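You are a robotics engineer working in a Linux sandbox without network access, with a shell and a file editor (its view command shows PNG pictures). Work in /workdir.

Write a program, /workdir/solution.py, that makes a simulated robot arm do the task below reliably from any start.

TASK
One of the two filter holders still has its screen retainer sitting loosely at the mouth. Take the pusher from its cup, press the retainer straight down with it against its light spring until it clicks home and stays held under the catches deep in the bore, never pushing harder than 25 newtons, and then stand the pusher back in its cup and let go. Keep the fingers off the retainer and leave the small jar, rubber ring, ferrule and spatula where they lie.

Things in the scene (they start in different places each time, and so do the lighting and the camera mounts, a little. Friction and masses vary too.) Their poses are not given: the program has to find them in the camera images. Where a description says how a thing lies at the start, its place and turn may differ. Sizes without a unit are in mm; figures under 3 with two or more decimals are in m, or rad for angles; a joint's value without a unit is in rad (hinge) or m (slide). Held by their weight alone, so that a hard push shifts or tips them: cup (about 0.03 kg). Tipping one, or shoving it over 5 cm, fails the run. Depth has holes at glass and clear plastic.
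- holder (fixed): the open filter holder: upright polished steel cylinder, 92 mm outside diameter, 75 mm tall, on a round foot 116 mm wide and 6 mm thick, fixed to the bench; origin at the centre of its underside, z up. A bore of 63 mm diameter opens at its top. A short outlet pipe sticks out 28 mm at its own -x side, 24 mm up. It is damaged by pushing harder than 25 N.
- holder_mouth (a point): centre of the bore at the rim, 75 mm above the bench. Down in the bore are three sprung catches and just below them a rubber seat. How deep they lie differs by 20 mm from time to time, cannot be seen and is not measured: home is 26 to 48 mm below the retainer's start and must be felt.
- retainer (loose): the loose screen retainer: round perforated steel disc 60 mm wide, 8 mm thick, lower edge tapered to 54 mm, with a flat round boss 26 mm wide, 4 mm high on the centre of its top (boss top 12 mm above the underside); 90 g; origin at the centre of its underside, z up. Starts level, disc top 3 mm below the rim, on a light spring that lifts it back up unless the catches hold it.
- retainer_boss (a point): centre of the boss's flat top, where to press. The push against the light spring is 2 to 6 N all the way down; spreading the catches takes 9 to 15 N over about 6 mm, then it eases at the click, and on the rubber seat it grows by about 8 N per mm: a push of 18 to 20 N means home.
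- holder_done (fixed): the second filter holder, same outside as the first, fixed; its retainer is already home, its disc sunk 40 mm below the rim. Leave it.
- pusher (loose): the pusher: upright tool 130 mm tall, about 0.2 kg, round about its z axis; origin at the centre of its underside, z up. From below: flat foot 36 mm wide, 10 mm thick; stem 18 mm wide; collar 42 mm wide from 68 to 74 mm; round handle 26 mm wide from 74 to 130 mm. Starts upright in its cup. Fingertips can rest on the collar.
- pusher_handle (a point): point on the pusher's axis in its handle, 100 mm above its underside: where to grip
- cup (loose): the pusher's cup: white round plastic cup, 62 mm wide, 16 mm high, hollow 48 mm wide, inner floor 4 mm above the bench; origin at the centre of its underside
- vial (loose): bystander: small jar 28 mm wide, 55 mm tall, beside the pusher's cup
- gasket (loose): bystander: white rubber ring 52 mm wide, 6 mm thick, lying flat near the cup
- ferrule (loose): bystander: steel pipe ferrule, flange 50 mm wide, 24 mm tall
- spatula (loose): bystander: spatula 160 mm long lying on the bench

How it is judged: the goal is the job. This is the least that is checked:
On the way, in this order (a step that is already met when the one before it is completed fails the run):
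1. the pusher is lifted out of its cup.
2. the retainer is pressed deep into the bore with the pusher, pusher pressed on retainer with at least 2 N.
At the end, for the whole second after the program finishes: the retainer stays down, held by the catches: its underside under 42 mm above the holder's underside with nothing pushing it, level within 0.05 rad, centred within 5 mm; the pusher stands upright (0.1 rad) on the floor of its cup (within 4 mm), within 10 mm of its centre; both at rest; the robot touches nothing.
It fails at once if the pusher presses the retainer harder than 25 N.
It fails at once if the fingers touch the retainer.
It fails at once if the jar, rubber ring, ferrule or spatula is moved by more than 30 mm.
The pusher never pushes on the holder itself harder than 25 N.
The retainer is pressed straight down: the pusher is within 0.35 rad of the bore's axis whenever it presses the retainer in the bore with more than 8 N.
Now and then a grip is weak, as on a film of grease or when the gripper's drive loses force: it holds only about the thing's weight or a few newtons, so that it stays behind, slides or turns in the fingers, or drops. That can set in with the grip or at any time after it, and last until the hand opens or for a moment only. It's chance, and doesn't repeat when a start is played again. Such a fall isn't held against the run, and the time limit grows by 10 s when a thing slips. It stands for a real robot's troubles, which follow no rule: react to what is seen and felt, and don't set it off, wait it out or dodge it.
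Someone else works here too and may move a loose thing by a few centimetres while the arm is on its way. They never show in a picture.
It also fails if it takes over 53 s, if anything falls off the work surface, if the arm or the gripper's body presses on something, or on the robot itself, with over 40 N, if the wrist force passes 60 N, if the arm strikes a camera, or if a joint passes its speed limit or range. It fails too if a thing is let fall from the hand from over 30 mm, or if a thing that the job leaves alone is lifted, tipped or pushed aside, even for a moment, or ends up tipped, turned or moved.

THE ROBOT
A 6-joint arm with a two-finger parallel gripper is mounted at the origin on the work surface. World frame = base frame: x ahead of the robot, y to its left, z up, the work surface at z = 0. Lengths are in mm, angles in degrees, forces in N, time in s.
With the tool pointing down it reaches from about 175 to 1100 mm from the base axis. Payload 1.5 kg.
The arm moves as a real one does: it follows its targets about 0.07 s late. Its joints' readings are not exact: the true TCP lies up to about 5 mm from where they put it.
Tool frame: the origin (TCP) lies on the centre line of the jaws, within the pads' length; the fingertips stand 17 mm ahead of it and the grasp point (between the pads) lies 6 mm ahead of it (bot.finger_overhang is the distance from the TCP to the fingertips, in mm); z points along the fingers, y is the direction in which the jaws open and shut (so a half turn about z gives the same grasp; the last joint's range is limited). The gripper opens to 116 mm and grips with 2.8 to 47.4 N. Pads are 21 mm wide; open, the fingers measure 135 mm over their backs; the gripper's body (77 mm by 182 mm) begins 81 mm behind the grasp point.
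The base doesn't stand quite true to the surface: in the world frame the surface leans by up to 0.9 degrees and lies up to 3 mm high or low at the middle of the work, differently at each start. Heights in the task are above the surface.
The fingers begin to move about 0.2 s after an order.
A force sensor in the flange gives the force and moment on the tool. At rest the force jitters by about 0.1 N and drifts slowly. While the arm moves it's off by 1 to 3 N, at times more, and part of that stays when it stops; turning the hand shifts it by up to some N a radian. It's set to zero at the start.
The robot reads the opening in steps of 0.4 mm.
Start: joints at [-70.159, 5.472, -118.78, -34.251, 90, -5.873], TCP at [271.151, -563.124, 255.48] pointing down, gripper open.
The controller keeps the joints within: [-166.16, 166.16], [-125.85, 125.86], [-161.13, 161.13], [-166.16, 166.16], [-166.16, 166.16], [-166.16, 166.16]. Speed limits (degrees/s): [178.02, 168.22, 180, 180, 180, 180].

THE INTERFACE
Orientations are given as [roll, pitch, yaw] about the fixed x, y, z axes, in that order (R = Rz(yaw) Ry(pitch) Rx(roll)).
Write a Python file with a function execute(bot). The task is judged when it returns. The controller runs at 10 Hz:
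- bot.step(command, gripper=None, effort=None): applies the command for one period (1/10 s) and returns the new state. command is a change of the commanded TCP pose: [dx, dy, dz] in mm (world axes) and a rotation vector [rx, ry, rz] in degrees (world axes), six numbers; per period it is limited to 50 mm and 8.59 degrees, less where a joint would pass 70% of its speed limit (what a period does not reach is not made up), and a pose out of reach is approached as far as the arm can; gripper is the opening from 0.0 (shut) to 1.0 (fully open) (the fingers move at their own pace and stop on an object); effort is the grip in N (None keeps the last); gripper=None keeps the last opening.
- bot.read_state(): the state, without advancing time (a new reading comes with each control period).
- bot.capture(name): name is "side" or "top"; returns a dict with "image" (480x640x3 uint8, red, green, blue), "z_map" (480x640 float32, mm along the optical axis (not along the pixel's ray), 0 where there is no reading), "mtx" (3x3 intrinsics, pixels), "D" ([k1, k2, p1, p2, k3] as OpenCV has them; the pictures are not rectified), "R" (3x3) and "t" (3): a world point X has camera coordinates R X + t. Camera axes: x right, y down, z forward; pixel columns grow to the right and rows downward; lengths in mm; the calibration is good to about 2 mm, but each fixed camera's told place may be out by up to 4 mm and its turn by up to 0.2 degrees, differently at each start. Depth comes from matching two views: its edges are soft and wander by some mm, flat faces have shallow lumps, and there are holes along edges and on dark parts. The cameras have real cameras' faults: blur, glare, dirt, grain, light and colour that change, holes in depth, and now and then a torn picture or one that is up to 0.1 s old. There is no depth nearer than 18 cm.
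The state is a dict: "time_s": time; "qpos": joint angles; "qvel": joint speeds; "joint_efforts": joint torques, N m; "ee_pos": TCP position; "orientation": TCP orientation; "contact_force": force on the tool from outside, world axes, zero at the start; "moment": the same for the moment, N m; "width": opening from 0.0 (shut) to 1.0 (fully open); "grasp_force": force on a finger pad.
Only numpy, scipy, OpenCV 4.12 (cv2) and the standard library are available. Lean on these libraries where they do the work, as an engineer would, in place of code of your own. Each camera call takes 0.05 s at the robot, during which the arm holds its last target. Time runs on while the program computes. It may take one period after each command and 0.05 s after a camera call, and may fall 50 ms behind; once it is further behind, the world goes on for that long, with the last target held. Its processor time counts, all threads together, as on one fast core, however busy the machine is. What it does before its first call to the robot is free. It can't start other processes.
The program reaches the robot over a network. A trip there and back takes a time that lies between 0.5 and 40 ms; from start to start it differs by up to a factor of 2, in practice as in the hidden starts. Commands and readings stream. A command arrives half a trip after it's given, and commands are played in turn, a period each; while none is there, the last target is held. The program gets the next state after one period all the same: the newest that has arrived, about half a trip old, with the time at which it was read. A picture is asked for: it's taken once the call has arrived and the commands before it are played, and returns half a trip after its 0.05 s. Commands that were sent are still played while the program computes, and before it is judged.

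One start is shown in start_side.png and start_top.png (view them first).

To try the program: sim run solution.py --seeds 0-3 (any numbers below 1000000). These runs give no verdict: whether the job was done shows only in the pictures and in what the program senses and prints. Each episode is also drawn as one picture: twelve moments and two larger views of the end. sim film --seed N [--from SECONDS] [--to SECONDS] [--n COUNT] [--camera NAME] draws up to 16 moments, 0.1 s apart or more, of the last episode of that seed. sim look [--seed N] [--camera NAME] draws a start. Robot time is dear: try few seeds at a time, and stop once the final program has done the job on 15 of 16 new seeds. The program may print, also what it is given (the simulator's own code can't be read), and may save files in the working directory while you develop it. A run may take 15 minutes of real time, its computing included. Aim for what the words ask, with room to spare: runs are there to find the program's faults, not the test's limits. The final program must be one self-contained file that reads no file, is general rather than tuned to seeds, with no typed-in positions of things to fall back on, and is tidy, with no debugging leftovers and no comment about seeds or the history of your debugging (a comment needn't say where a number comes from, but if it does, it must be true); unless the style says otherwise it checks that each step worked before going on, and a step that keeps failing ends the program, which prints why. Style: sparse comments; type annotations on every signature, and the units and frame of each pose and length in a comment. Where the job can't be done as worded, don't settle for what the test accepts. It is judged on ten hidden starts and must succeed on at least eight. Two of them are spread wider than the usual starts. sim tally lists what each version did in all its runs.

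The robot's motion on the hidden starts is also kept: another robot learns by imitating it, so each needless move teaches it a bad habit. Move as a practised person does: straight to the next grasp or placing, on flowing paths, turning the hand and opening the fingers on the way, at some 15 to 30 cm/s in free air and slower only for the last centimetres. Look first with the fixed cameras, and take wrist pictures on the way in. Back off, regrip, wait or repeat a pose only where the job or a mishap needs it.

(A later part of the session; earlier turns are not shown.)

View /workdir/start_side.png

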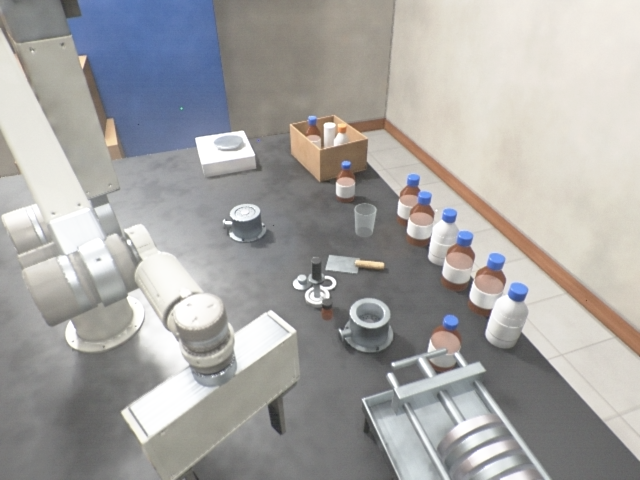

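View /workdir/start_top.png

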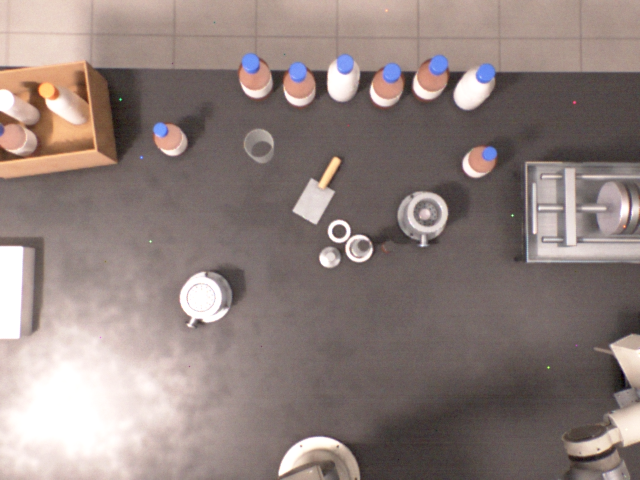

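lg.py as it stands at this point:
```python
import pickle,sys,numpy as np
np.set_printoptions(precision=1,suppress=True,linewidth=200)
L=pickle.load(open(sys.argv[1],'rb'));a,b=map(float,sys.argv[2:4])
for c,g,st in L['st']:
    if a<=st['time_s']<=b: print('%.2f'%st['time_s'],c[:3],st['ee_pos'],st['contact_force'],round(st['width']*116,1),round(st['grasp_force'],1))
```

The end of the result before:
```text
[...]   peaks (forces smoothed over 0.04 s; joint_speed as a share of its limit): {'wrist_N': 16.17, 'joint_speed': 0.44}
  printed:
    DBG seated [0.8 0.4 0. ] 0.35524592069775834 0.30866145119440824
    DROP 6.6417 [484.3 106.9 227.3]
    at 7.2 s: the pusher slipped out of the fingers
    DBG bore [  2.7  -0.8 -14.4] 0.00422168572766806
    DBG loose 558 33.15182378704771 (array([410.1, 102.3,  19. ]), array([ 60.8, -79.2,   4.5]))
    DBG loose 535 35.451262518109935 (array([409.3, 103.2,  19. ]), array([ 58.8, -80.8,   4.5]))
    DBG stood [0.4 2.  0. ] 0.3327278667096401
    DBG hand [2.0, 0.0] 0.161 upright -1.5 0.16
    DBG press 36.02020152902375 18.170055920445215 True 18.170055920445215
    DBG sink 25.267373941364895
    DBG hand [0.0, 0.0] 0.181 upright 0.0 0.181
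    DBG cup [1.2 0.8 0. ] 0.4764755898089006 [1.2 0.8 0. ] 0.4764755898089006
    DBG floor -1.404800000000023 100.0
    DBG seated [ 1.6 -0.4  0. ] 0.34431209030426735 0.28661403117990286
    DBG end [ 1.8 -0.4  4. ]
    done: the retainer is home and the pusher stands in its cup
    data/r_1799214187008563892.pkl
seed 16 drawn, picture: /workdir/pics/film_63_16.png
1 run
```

```bash
cd /workdir; python3 lg.py data/r_1799214122508010247.pkl 19 22.2; python3 t10.py data/r_1799214122508010247.pkl data/r_1799214156284061326.pkl >/dev/null; python3 lg.py data/r_1799214156284061326.pkl 10.8 12.2;  python3 lg.py data/r_1799214156284061326.pkl 17 28 | awk 'NR%2'; sim film --seed 15 --from 11 --to 27 --n 16; sim film --seed 14 --from 19 --to 22 --n 4
```

View /workdir/pics/e.png

```text
19.07 [  2.3 -12.1 -14. ] [330.9  74.3 225.9] [ 0.3 -0.5  0. ] 51.9 0.0
19.17 [  1.4  -7.5 -18.1] [344.   69.6 218.9] [ 0. -1.  1.] 51.9 0.0
19.27 [  0.5  -2.8 -22.5] [356.8  69.1 206.3] [ 0.7 -0.5  1.2] 51.9 0.0
19.37 [  0.   -0.  -21.2] [367.   70.4 186.6] [ 0.7 -0.7  0.1] 51.9 0.0
19.47 [  0.    0.  -17.5] [372.2  72.8 165. ] [ 0.8 -0.4  0.2] 51.9 0.0
19.57 [  0.    0.  -13.7] [374.4  74.  147.2] [-0.4 -0.2 -0.3] 51.9 0.0
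19.67 [ 0.   0.  -9.8] [374.9  74.2 134.2] [ 0.4  0.4 -0.1] 51.9 0.0
19.77 [ 0.   0.  -5.8] [374.6  74.  125.4] [ 0.3 -0.4  0.2] 51.9 0.0
19.87 [ 0.   0.  -2.2] [374.1  73.9 120.6] [ 0.5 -0.2 -0.4] 51.9 0.0
19.97 [ 1.2 -0.8 -2.5] [374.4  74.2 119.3] [ 0.2 -0.4  0.5] 51.9 0.0
20.07 [ 2.4 -1.5 -4.9] [375.   74.4 117.1] [0.3 0.5 0.7] 51.9 0.0
20.17 [ 2.4 -1.5 -4.9] [377.   74.4 112. ] [0.4 0.2 0.8] 51.9 0.0
20.27 [ 2.4 -1.5 -4.9] [379.3  73.3 106.4] [ 0.3 -0.1  0.4] 51.9 0.0
20.37 [ 2.4 -1.5 -4.9] [381.7  71.8 101.3] [0.2 0.1 0.1] 51.9 0.0
20.47 [ 2.4 -1.5 -4.9] [384.1  70.4  96.5] [0.2 0.3 0.2] 51.9 0.0
20.57 [ 2.4 -1.5 -4.9] [386.5  68.9  91.6] [0.6 0.2 0.2] 51.9 0.0
20.67 [ 2.4 -1.5 -4.9] [389.   67.4  86.7] [0.9 0.2 0.5] 51.9 0.0
20.77 [ 2.2 -1.4 -4.5] [391.5  65.9  81.8] [-0.5  0.4  0. ] 51.9 0.0
20.87 [ 0.8 -0.5 -1.7] [393.9  64.3  77.3] [0.8 0.3 0.4] 51.9 0.0
20.97 [0. 0. 0.] [395.   63.4  75.6] [ 0.5  0.1 -0.1] 51.9 0.0
21.07 [0. 0. 0.] [395.2  63.1  75.7] [ 0.4 -0.1  0.3] 51.9 0.0
21.17 [0. 0. 0.] [395.3  63.1  75.7] [ 0.3 -0.1  0.5] 44.7 0.0
21.27 [0. 0. 0.] [395.3  63.   75.7] [ 0.4 -0.1  0.4] 32.3 0.0
21.37 [0. 0. 0.] [395.3  62.9  75.7] [0.5 0.  0.6] 19.5 0.0
21.47 [0.  0.  2.6] [395.8  63.   76.7] [ 0.  -0.2 -0.5] 6.4 0.0
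21.57 [0.  0.  5.4] [397.3  63.2  80.4] [ 0.1 -0.2 -1.2] 0.8 0.0
21.67 [0.  0.  5.4] [399.8  63.8  87.4] [ 0.5 -0.3  0.1] 7.9 0.0
21.77 [0.  0.  4.8] [400.9  64.   94.3] [0.6 0.3 0.1] 20.3 0.0
21.87 [0.  0.  1.7] [399.5  63.7  98.3] [ 0.5 -0.5 -0.4] 33.1 0.0
22.02 [0.  0.  3.1] [396.9  63.2  98. ] [ 0.5  0.  -0.3] 53.8 0.0
22.12 [0. 0. 9.] [395.3  62.9  99.7] [ 0.8  0.1 -1.4] 66.9 0.0
10.84 [ 0.   0.  -0.3] [ 653.3 -215.8  139.3] [-3.1  0.6 15.3] 25.2 42.0
10.94 [ 0.   0.  -0.3] [ 653.4 -215.9  139.2] [-3.4  0.6 16.1] 25.2 42.0
11.04 [ 0.   0.  -0.2] [ 653.5 -215.9  139.1] [-3.6  0.6 16.7] 25.2 42.0
11.14 [0.  0.  1.4] [ 653.6 -215.9  139.1] [-3.5  0.6 16.8] 25.2 42.0
11.24 [0.  0.  2.3] [ 653.6 -215.9  139.1] [-3.6  0.5 16.8] 25.2 42.0
11.34 [0.  0.  4.1] [ 653.3 -215.8  139.6] [-0.5 -0.9 13. ] 25.2 42.0
11.44 [0.  0.  5.7] [ 651.5 -215.   141.1] [ 0.7 -1.  -2.4] 25.2 42.0
11.54 [0. 0. 8.] [ 648.8 -213.8  144.6] [ 0.8 -0.3 -2.9] 25.2 42.0
11.64 [ 0.   0.  11.3] [ 648.  -213.5  154.1] [-0.4 -0.5 -1. ] 31.2 0.8
11.74 [-0.4  0.7 15.8] [ 649.3 -214.1  169.9] [ 0.6 -1.1  0. ] 33.5 0.0
11.84 [-2.6  4.3 15.3] [ 650.1 -213.5  188.4] [ 0.6 -0.9  0.4] 26.3 0.1
11.94 [-4.9  8.  10.5] [ 648.6 -208.9  205.1] [ 0.2 -1.6 -0.2] 14.3 0.0
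12.04 [0.  0.  2.6] [ 648.3 -203.6  218.5] [ 0.1 -0.   1.7] 2.6 0.0
12.14 [0.  0.  5.4] [ 646.8 -202.2  220. ] [ 0.8 -1.5  0.4] 0.4 0.0
17.00 [  5.  -21.   -5.1] [ 484.3 -116.   208.1] [-1.5  0.5  0.6] 51.9 0.0
17.20 [  3.3 -14.  -12.9] [ 492.5 -154.6  191.5] [-2.3  0.9  0. ] 51.9 0.0
17.40 [  1.1  -4.5 -21.4] [ 495.7 -174.5  158.3] [-2.4 -0.6  0.6] 51.9 0.0
17.60 [  0.    0.  -17.9] [ 494.  -176.8  113.6] [-2.1 -0.3  0.5] 51.9 0.0
17.80 [  0.    0.  -10.2] [ 494.  -176.3   83.1] [-2.   0.2 -0.4] 51.9 0.0
18.00 [ 0.   0.  -2.2] [ 495.7 -177.    70.7] [-2.1  0.3  0.1] 51.9 0.0
18.20 [ 2.8 -0.6 -4.9] [ 500.9 -180.    69. ] [-2.2 -0.1 -0. ] 51.9 0.0
18.40 [ 2.8 -0.6 -4.9] [ 506.6 -183.6   58. ] [-1.8 -0.5 -0.6] 51.9 0.0
18.60 [ 2.8 -0.6 -4.9] [ 512.3 -184.    47.6] [-2.4  0.1 -0.4] 51.9 0.0
18.80 [ 2.8 -0.6 -4.9] [ 518.4 -184.2   37.9] [-2.1  0.6 -0.4] 51.9 0.0
19.00 [ 0.9 -0.2 -1.7] [ 523.4 -185.    29. ] [-2.  -0.4 -0.3] 51.9 0.0
19.20 [0. 0. 0.] [ 524.  -185.1   27.8] [-2.2  0.1 -0.2] 51.9 0.0
19.40 [0. 0. 0.] [ 524.  -185.1   27.8] [-2.2 -0.  -0.1] 32.3 0.0
19.60 [0.  0.  1.9] [ 524.  -185.2   28. ] [-2.4  0.3 -2.7] 25.2 41.7
19.80 [0.  0.  4.6] [ 525.8 -186.2   35.3] [-2.1  0.2 -2.7] 25.2 41.7
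20.00 [0.  0.  9.1] [ 524.3 -185.3   47.6] [-1.4  0.1 -2.9] 25.2 41.7
20.20 [ 0.   0.  17.8] [ 523.8 -185.1   71.2] [-2.2  0.  -4. ] 25.2 41.7
20.40 [ 0.   0.  13.8] [ 524.3 -185.3  108. ] [-1.1  0.  -2.6] 25.2 41.7
20.60 [0.  0.  5.9] [ 524.6 -185.5  131. ] [-1.1 -0.1 -1.8] 25.2 41.7
20.80 [0.  0.  3.1] [ 523.9 -185.1  135. ] [-1.3 -0.3 -3. ] 25.2 41.7
21.00 [ 0.  0. 11.] [ 520.3 -183.1  141.3] [-0.8  0.2 -3.2] 25.2 41.7
21.20 [ 0.8  1.9 11.5] [ 516.4 -180.5  161.7] [-2.  -1.1 -2.2] 25.2 41.7
21.40 [1.8 4.1 8.1] [ 521.  -177.   187.5] [-2.2 -0.9 -1.6] 25.2 41.7
21.60 [2.7 6.1 4.7] [ 525.7 -167.6  202.7] [-2.4 -0.8 -2.5] 25.2 41.7
21.80 [3.  6.9 1.6] [ 532.  -155.   211.5] [-2.7 -1.1 -2.1] 25.2 41.7
22.00 [ 3.   6.9 -0.3] [ 538.  -141.4  212.8] [-2.  -1.  -1.1] 25.2 41.7
22.20 [ 2.9  6.6 -2.6] [ 544.1 -128.1  210.7] [-2.5 -1.7 -1. ] 25.2 41.7
22.40 [ 2.3  5.2 -5.6] [ 549.7 -116.1  203.6] [-2.2 -1.4 -0.4] 25.2 41.7
22.60 [ 1.4  3.2 -8.2] [ 553.5 -107.3  190.5] [-1.5 -2.2 -0.5] 25.2 41.7
22.80 [ 0.5  1.2 -9.9] [ 555.1 -102.4  172.5] [-2.2 -0.  -0.6] 25.2 41.7
23.00 [ 0.   0.  -9.5] [ 555.7 -101.   152.7] [-2.5 -0.2 -0.5] 25.2 41.7
23.20 [ 0.   0.  -7.6] [ 556.6 -101.2  134.2] [-2.4 -0.7 -0.8] 25.2 41.7
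23.40 [ 0.   0.  -2.4] [ 557.7 -101.5  124. ] [-2.6 -0.9 -1.4] 25.2 41.7
23.60 [ 0.   0.  -2.4] [ 559.1 -101.4  120.9] [-2.5 -1.3 -0.2] 25.2 41.7
23.80 [ 0.   0.  -2.4] [ 560.3 -101.4  116.2] [-4.3 -1.8 27.4] 25.2 41.8
24.00 [0. 0. 0.] [ 561.3 -101.3  116.2] [-6.7 -1.2 26.9] 24.8 41.9
24.20 [0. 0. 0.] [ 561.9 -101.1  114. ] [-2.3 -1.2  2.1] 44.4 0.0
24.40 [-0. -0.  3.] [560.5 -99.1 112.9] [-3.1 -1.3  1.6] 69.9 0.0
24.60 [-0.  -0.   3.1] [556.6 -96.3 116.9] [-2.2 -1.2  0.7] 74.1 0.0
24.80 [-0.  -0.1  2.6] [557.6 -96.3 123.4] [-1.3 -0.5  0.5] 74.1 0.0
25.00 [-0.  -0.1  2.2] [558.4 -96.8 128.3] [-1.4 -0.5  1.3] 74.1 0.0
25.20 [-0.  -0.1  2. ] [558.9 -97.  132.4] [-1.6 -0.1  1. ] 74.1 0.0
25.40 [-0.  -0.1  1.9] [564.5 -98.3 139.3] [-1.6 -0.5  1.9] 74.1 0.0
25.60 [-0.  -0.1  1.8] [564.1 -98.9 143. ] [-1.1 -0.6  0.7] 74.1 0.0
25.80 [-0.1 -0.1  1.8] [564.2 -99.6 147.1] [-1.2 -0.5  1.5] 74.1 0.0
26.00 [-0.1 -0.2  1.8] [ 564.  -100.4  151.1] [-0.7  0.2  1.2] 74.1 0.0
26.20 [-0.1 -0.2  1.9] [ 563.7 -101.   155.2] [-0.5 -0.4  0.9] 74.1 0.0
26.40 [-0.1 -0.3  2. ] [ 563.  -101.6  159.3] [-1.1 -0.3  0.5] 74.1 0.0
26.60 [-0.1 -0.3  2.2] [ 561.9 -104.6  163.6] [-0.2 -0.3  0.4] 74.1 0.0
26.80 [-0.1 -0.4  2. ] [ 560.8 -105.7  167.6] [ 0.4 -0.2  0.3] 74.1 0.0
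27.00 [-0.2 -0.5  1.5] [ 560.9 -105.9  171.4] [ 0.7  0.1 -0.2] 74.1 0.0
27.20 [-0.1 -0.2 -2.4] [ 561.3 -107.5  172.8] [ 0.5 -0.5  0.6] 74.1 0.0
27.40 [-0.  -0.  -2.4] [ 561.8 -107.2  170.4] [ 0.8 -0.6  1. ] 74.1 0.0
27.66 [ 0.6  1.6 -2. ] [ 559.9 -106.7  163.7] [ 0.6 -1.3  0.9] 74.1 0.0
27.86 [ 1.5  3.7 -9.4] [ 562.3 -100.4  153.3] [ 0.7 -1.6  0.9] 74.1 0.0
picture: /workdir/pics/part_0_15.png
picture: /workdir/pics/part_1_14.png
```

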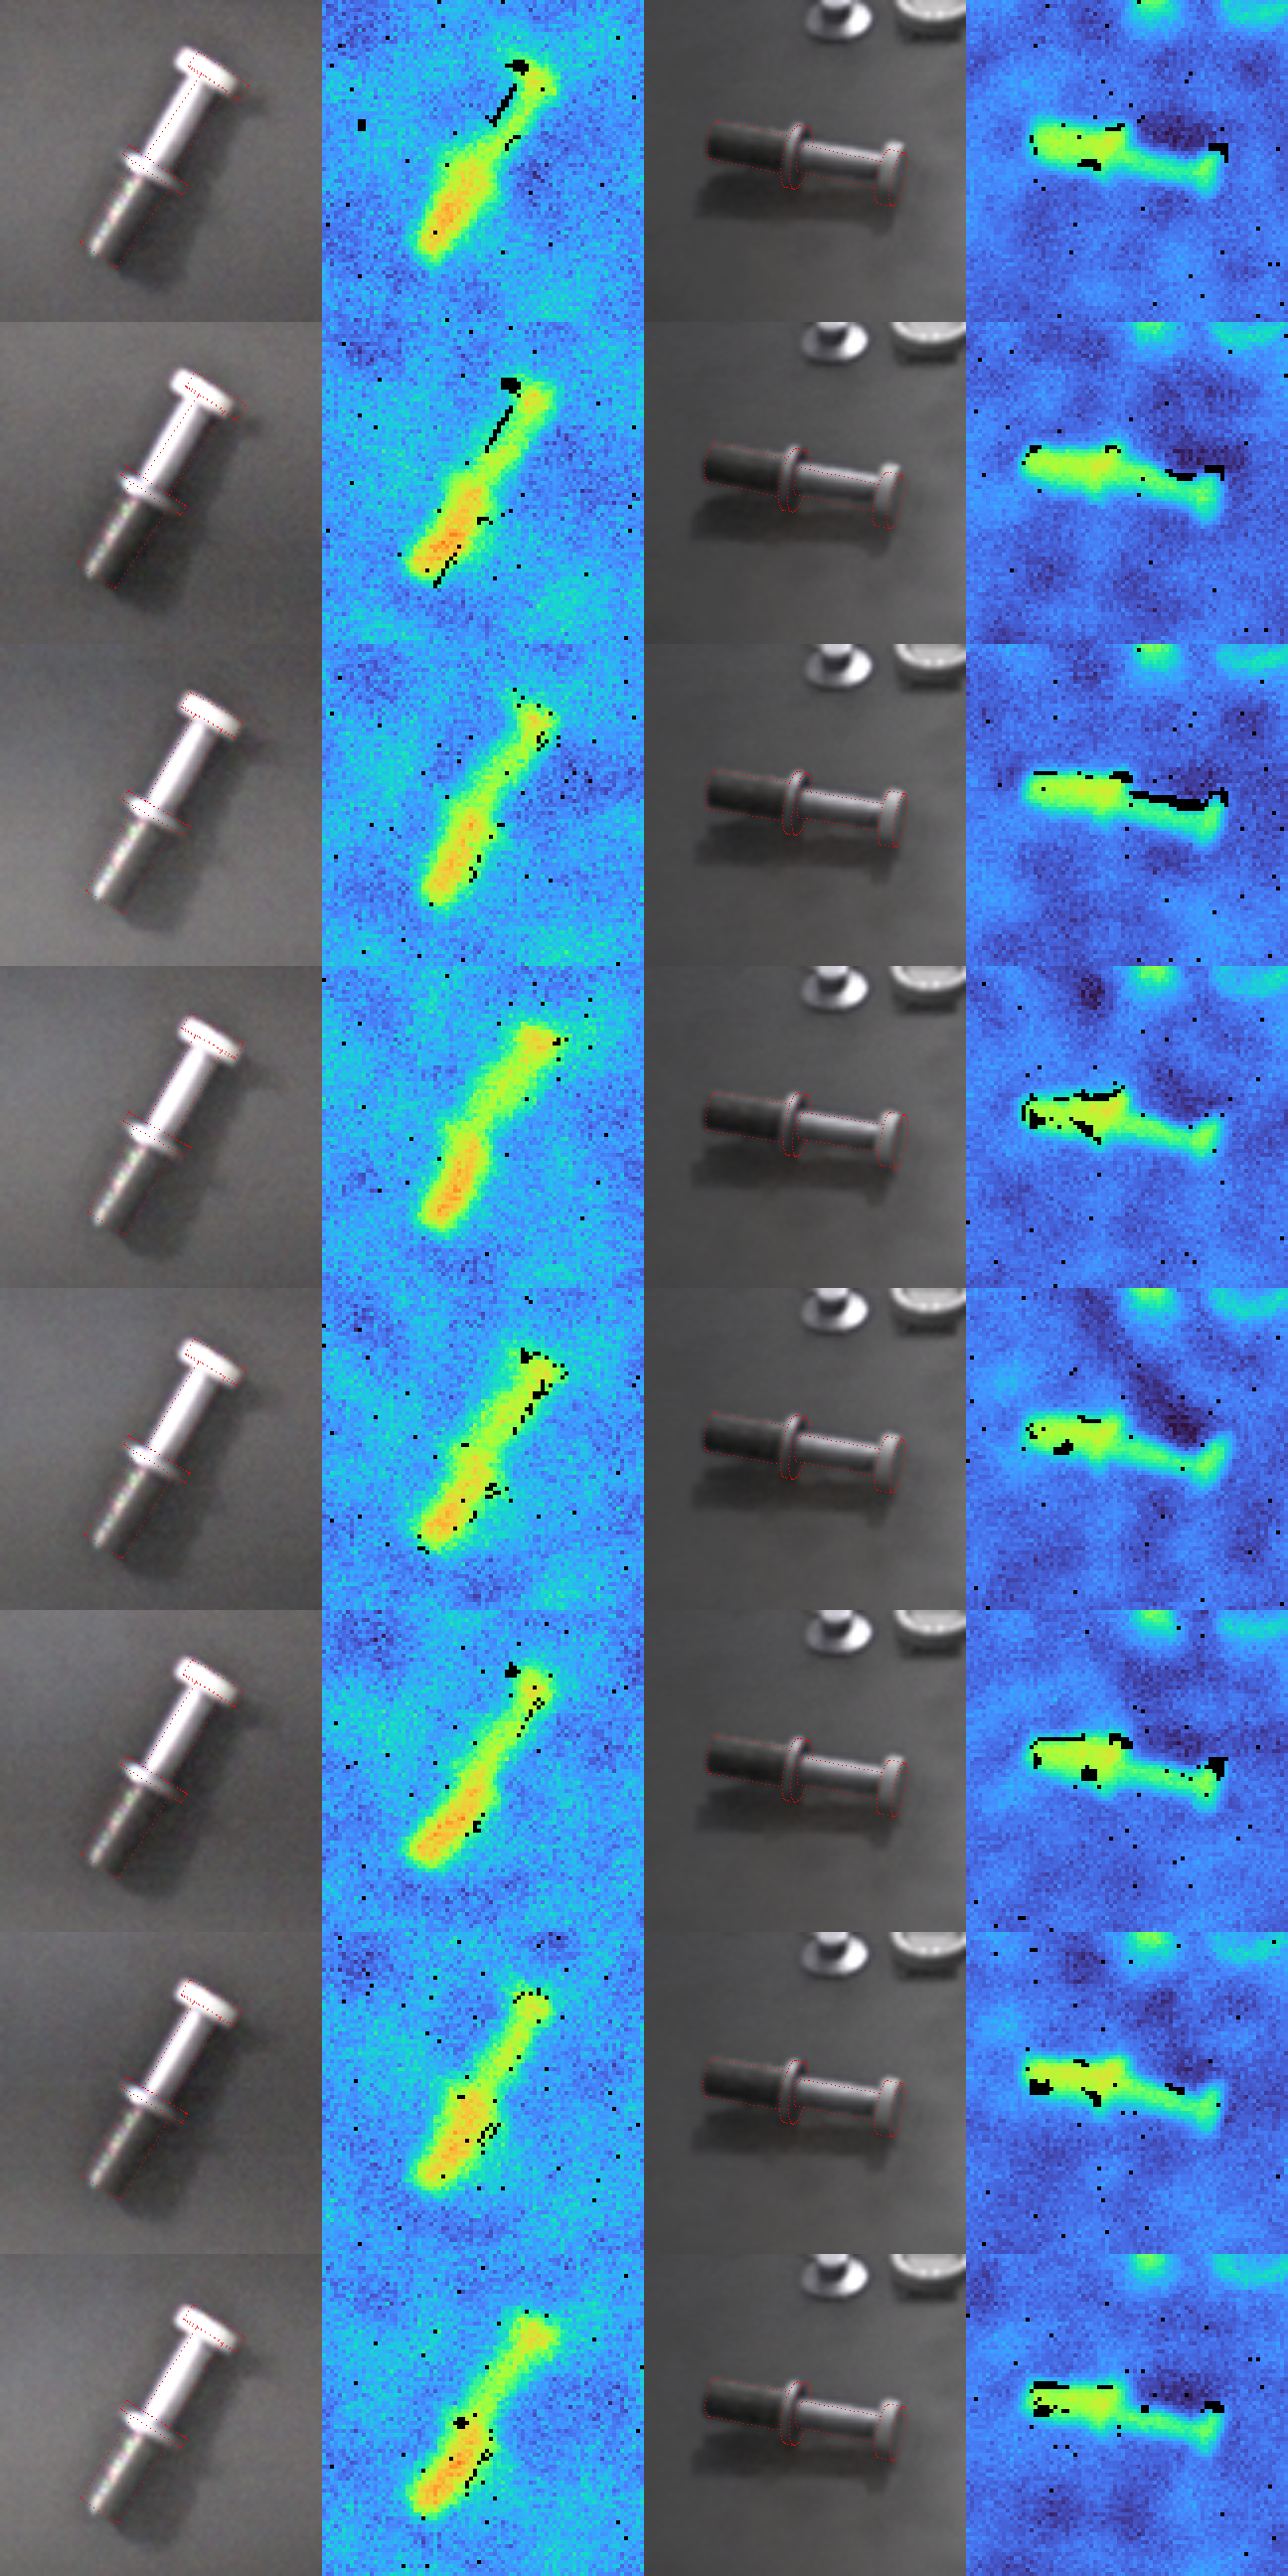

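```bash
cd /workdir; cat > fk.py <<'E'
import pickle,glob,numpy as np
from scipy.spatial.transform import Rotation as R
np.set_printoptions(precision=1,suppress=True,linewidth=200)
A=[];b=[]
for f in sorted(glob.glob('data/r_*'))[-4:]:
    S=[x[2] for x in pickle.load(open(f,'rb'))['st']];Q=np.array([s['qpos'] for s in S]);print(Q.min(0),Q.max(0))
    for s in S[::3]:
        q=np.radians(s['qpos']);r=np.array([np.cos(q[0]),np.sin(q[0]),0]);n=np.array([-r[1],r[0],0]);z=np.array([0,0,1.]);Rm=R.from_euler('xyz',s['orientation'],degrees=True).as_matrix()
        cols=[z,n]
        for a in(q[1],q[1]-q[2],q[1]-q[2]+q[3]): cols+=[r*np.sin(a)+z*np.cos(a),r*np.cos(a)-z*np.sin(a)]
        cols.append(Rm[:,2]);A.append(np.array(cols).T);b.append(s['ee_pos'])
A=np.vstack(A);b=np.hstack(b);x=np.linalg.lstsq(A,b,rcond=None)[0];print(x,abs(A@x-b).max())
for x in pickle.load(open('data/r_1799214122508010247.pkl','rb'))['st']:
    if 17.5<x[2]['time_s']<21: print(x[2]['qpos'],x[2]['ee_pos'],x[2]['orientation'])
E
python3 fk.py
```

View /workdir/pics/part_0_15.png

```text
[ -70.2  -20.9 -139.8  -59.7   49.3  -38.4] [  54.7   30.1 -109.3    3.4   97.9  151.7]
[ -70.2  -43.2 -161.1 -114.    67.4   -5.9] [  49.8   26.7 -118.8  -18.4   92.2  121.2]
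[ -70.2  -19.2 -147.9 -122.4   25.1  -37.4] [ 14.5  42.9 -91.2  41.8 104.9 110.9]
[ -70.2  -26.1 -154.2  -61.2   41.    -5.9] [  54.    19.9 -118.8  -18.2  108.4  133.3]
[287.   63.9 472.8   0.  493.7   0.  168.5   0.  224.3] 7.673861546209082e-13
[  49.7  -19.4 -138.1  -28.8   89.9  111.7] [239.4 380.  271.5] [-179.9   -0.1  -62. ]
[  48.7  -20.5 -139.   -28.8   89.8  110.5] [241.9 370.5 270.5] [-179.7   -0.1  -61.8]
[  46.9  -22.2 -140.6  -28.7   89.4  108.5] [245.3 352.9 266.6] [-179.5   -0.4  -61.6]
[  44.8  -24.3 -142.4  -28.1   88.7  105.6] [249.5 330.4 261.8] [-179.5   -1.2  -60.9]
[  42.4  -26.7 -144.3  -27.5   87.5  102.1] [254.6 305.2 256.8] [-179.5   -2.5  -59.7]
[  40.   -29.  -146.1  -27.1   85.9   98.2] [259.5 279.9 251.8] [-179.5   -4.1  -58.3]
[  37.7  -31.2 -147.9  -26.9   84.    94.1] [264.3 255.4 246.8] [-179.4   -5.9  -56.5]
[  35.4  -33.3 -149.8  -26.9   82.    89.8] [268.5 230.9 241.5] [-179.6   -8.   -54.5]
[  33.1  -35.4 -151.7  -27.2   79.9   85.2] [271.9 206.5 235.5] [-179.9  -10.1  -52.2]
[  30.6  -37.6 -153.8  -28.4   77.8   80.4] [276.6 183.1 230.8] [-179.9  -12.4  -50. ]
[  28.   -39.7 -156.   -30.2   75.8   75.2] [281.1 159.7 226. ] [-179.9  -14.7  -47.7]
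[  25.1  -41.7 -158.4  -32.6   74.1   69.6] [285.6 136.4 221.3] [-179.9  -17.   -45.4]
[  22.   -43.2 -160.5  -35.6   72.6   63.9] [290.9 114.1 217.4] [180.  -19.2 -43.2]
[  19.   -43.1 -161.1  -38.7   71.5   58.6] [302.9  97.  222.5] [179.8 -21.2 -41.2]
[  16.5  -41.2 -161.1  -42.8   70.8   54. ] [317.4  83.7 227.6] [179.5 -23.  -39.6]
[  14.7  -37.5 -161.1  -47.9   70.2   50.6] [330.9  74.3 225.9] [178.9 -24.2 -38.2]
[  13.7  -32.2 -161.1  -54.3   69.7   48.2] [344.   69.6 218.9] [178.4 -25.2 -36.9]
[  13.5  -25.1 -161.1  -62.3   69.1   46.7] [356.8  69.1 206.3] [178.  -26.3 -35.8]
[  13.7  -16.5 -161.1  -71.4   68.4   45.9] [367.   70.4 186.6] [177.5 -27.  -34.8]
[  14.2   -8.2 -161.1  -79.6   67.9   45.5] [372.2  72.8 165. ] [176.9 -27.3 -33.9]
[  14.4   -1.6 -161.1  -86.3   67.6   45.2] [374.4  74.  147.2] [176.7 -27.5 -33.3]
[  14.5    3.3 -161.1  -91.3   67.5   45. ] [374.9  74.2 134.2] [176.6 -27.7 -33.1]
[  14.5    6.6 -161.1  -94.6   67.4   45. ] [374.6  74.  125.4] [176.5 -27.7 -33. ]
[  14.5    8.3 -161.1  -96.3   67.4   44.9] [374.1  73.9 120.6] [176.5 -27.7 -33. ]
[  14.5    9.  -161.1  -97.2   67.4   44.8] [374.4  74.2 119.3] [176.6 -27.9 -32.9]
[  14.5   10.2 -161.   -98.6   67.4   44.6] [375.   74.4 117.1] [176.7 -28.  -32.7]
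[  14.4   12.2 -160.7 -100.4   67.5   44.2] [377.   74.4 112. ] [176.6 -28.  -32.4]
[  14.1   14.3 -160.4 -102.2   67.6   43.8] [379.3  73.3 106.4] [176.5 -27.9 -32.3]
[  13.8   16.3 -160.  -103.9   67.7   43.5] [381.7  71.8 101.3] [176.5 -27.9 -32.3]
[  13.4   18.2 -159.7 -105.6   67.8   43.1] [384.1  70.4  96.5] [176.5 -27.9 -32.3]
[  13.1   20.  -159.3 -107.2   67.9   42.7] [386.5  68.9  91.6] [176.5 -27.9 -32.3]
[  12.7   21.8 -158.9 -108.7   68.    42.4] [389.   67.4  86.7] [176.5 -27.9 -32.3]
[  12.4   23.5 -158.5 -110.1   68.2   42. ] [391.5  65.9  81.8] [176.5 -27.9 -32.3]
[  12.    24.9 -158.1 -111.2   68.3   41.8] [393.9  64.3  77.3] [176.5 -27.8 -32.4]
[  11.8   25.4 -157.9 -111.5   68.3   41.7] [395.   63.4  75.6] [176.5 -27.8 -32.5]
```

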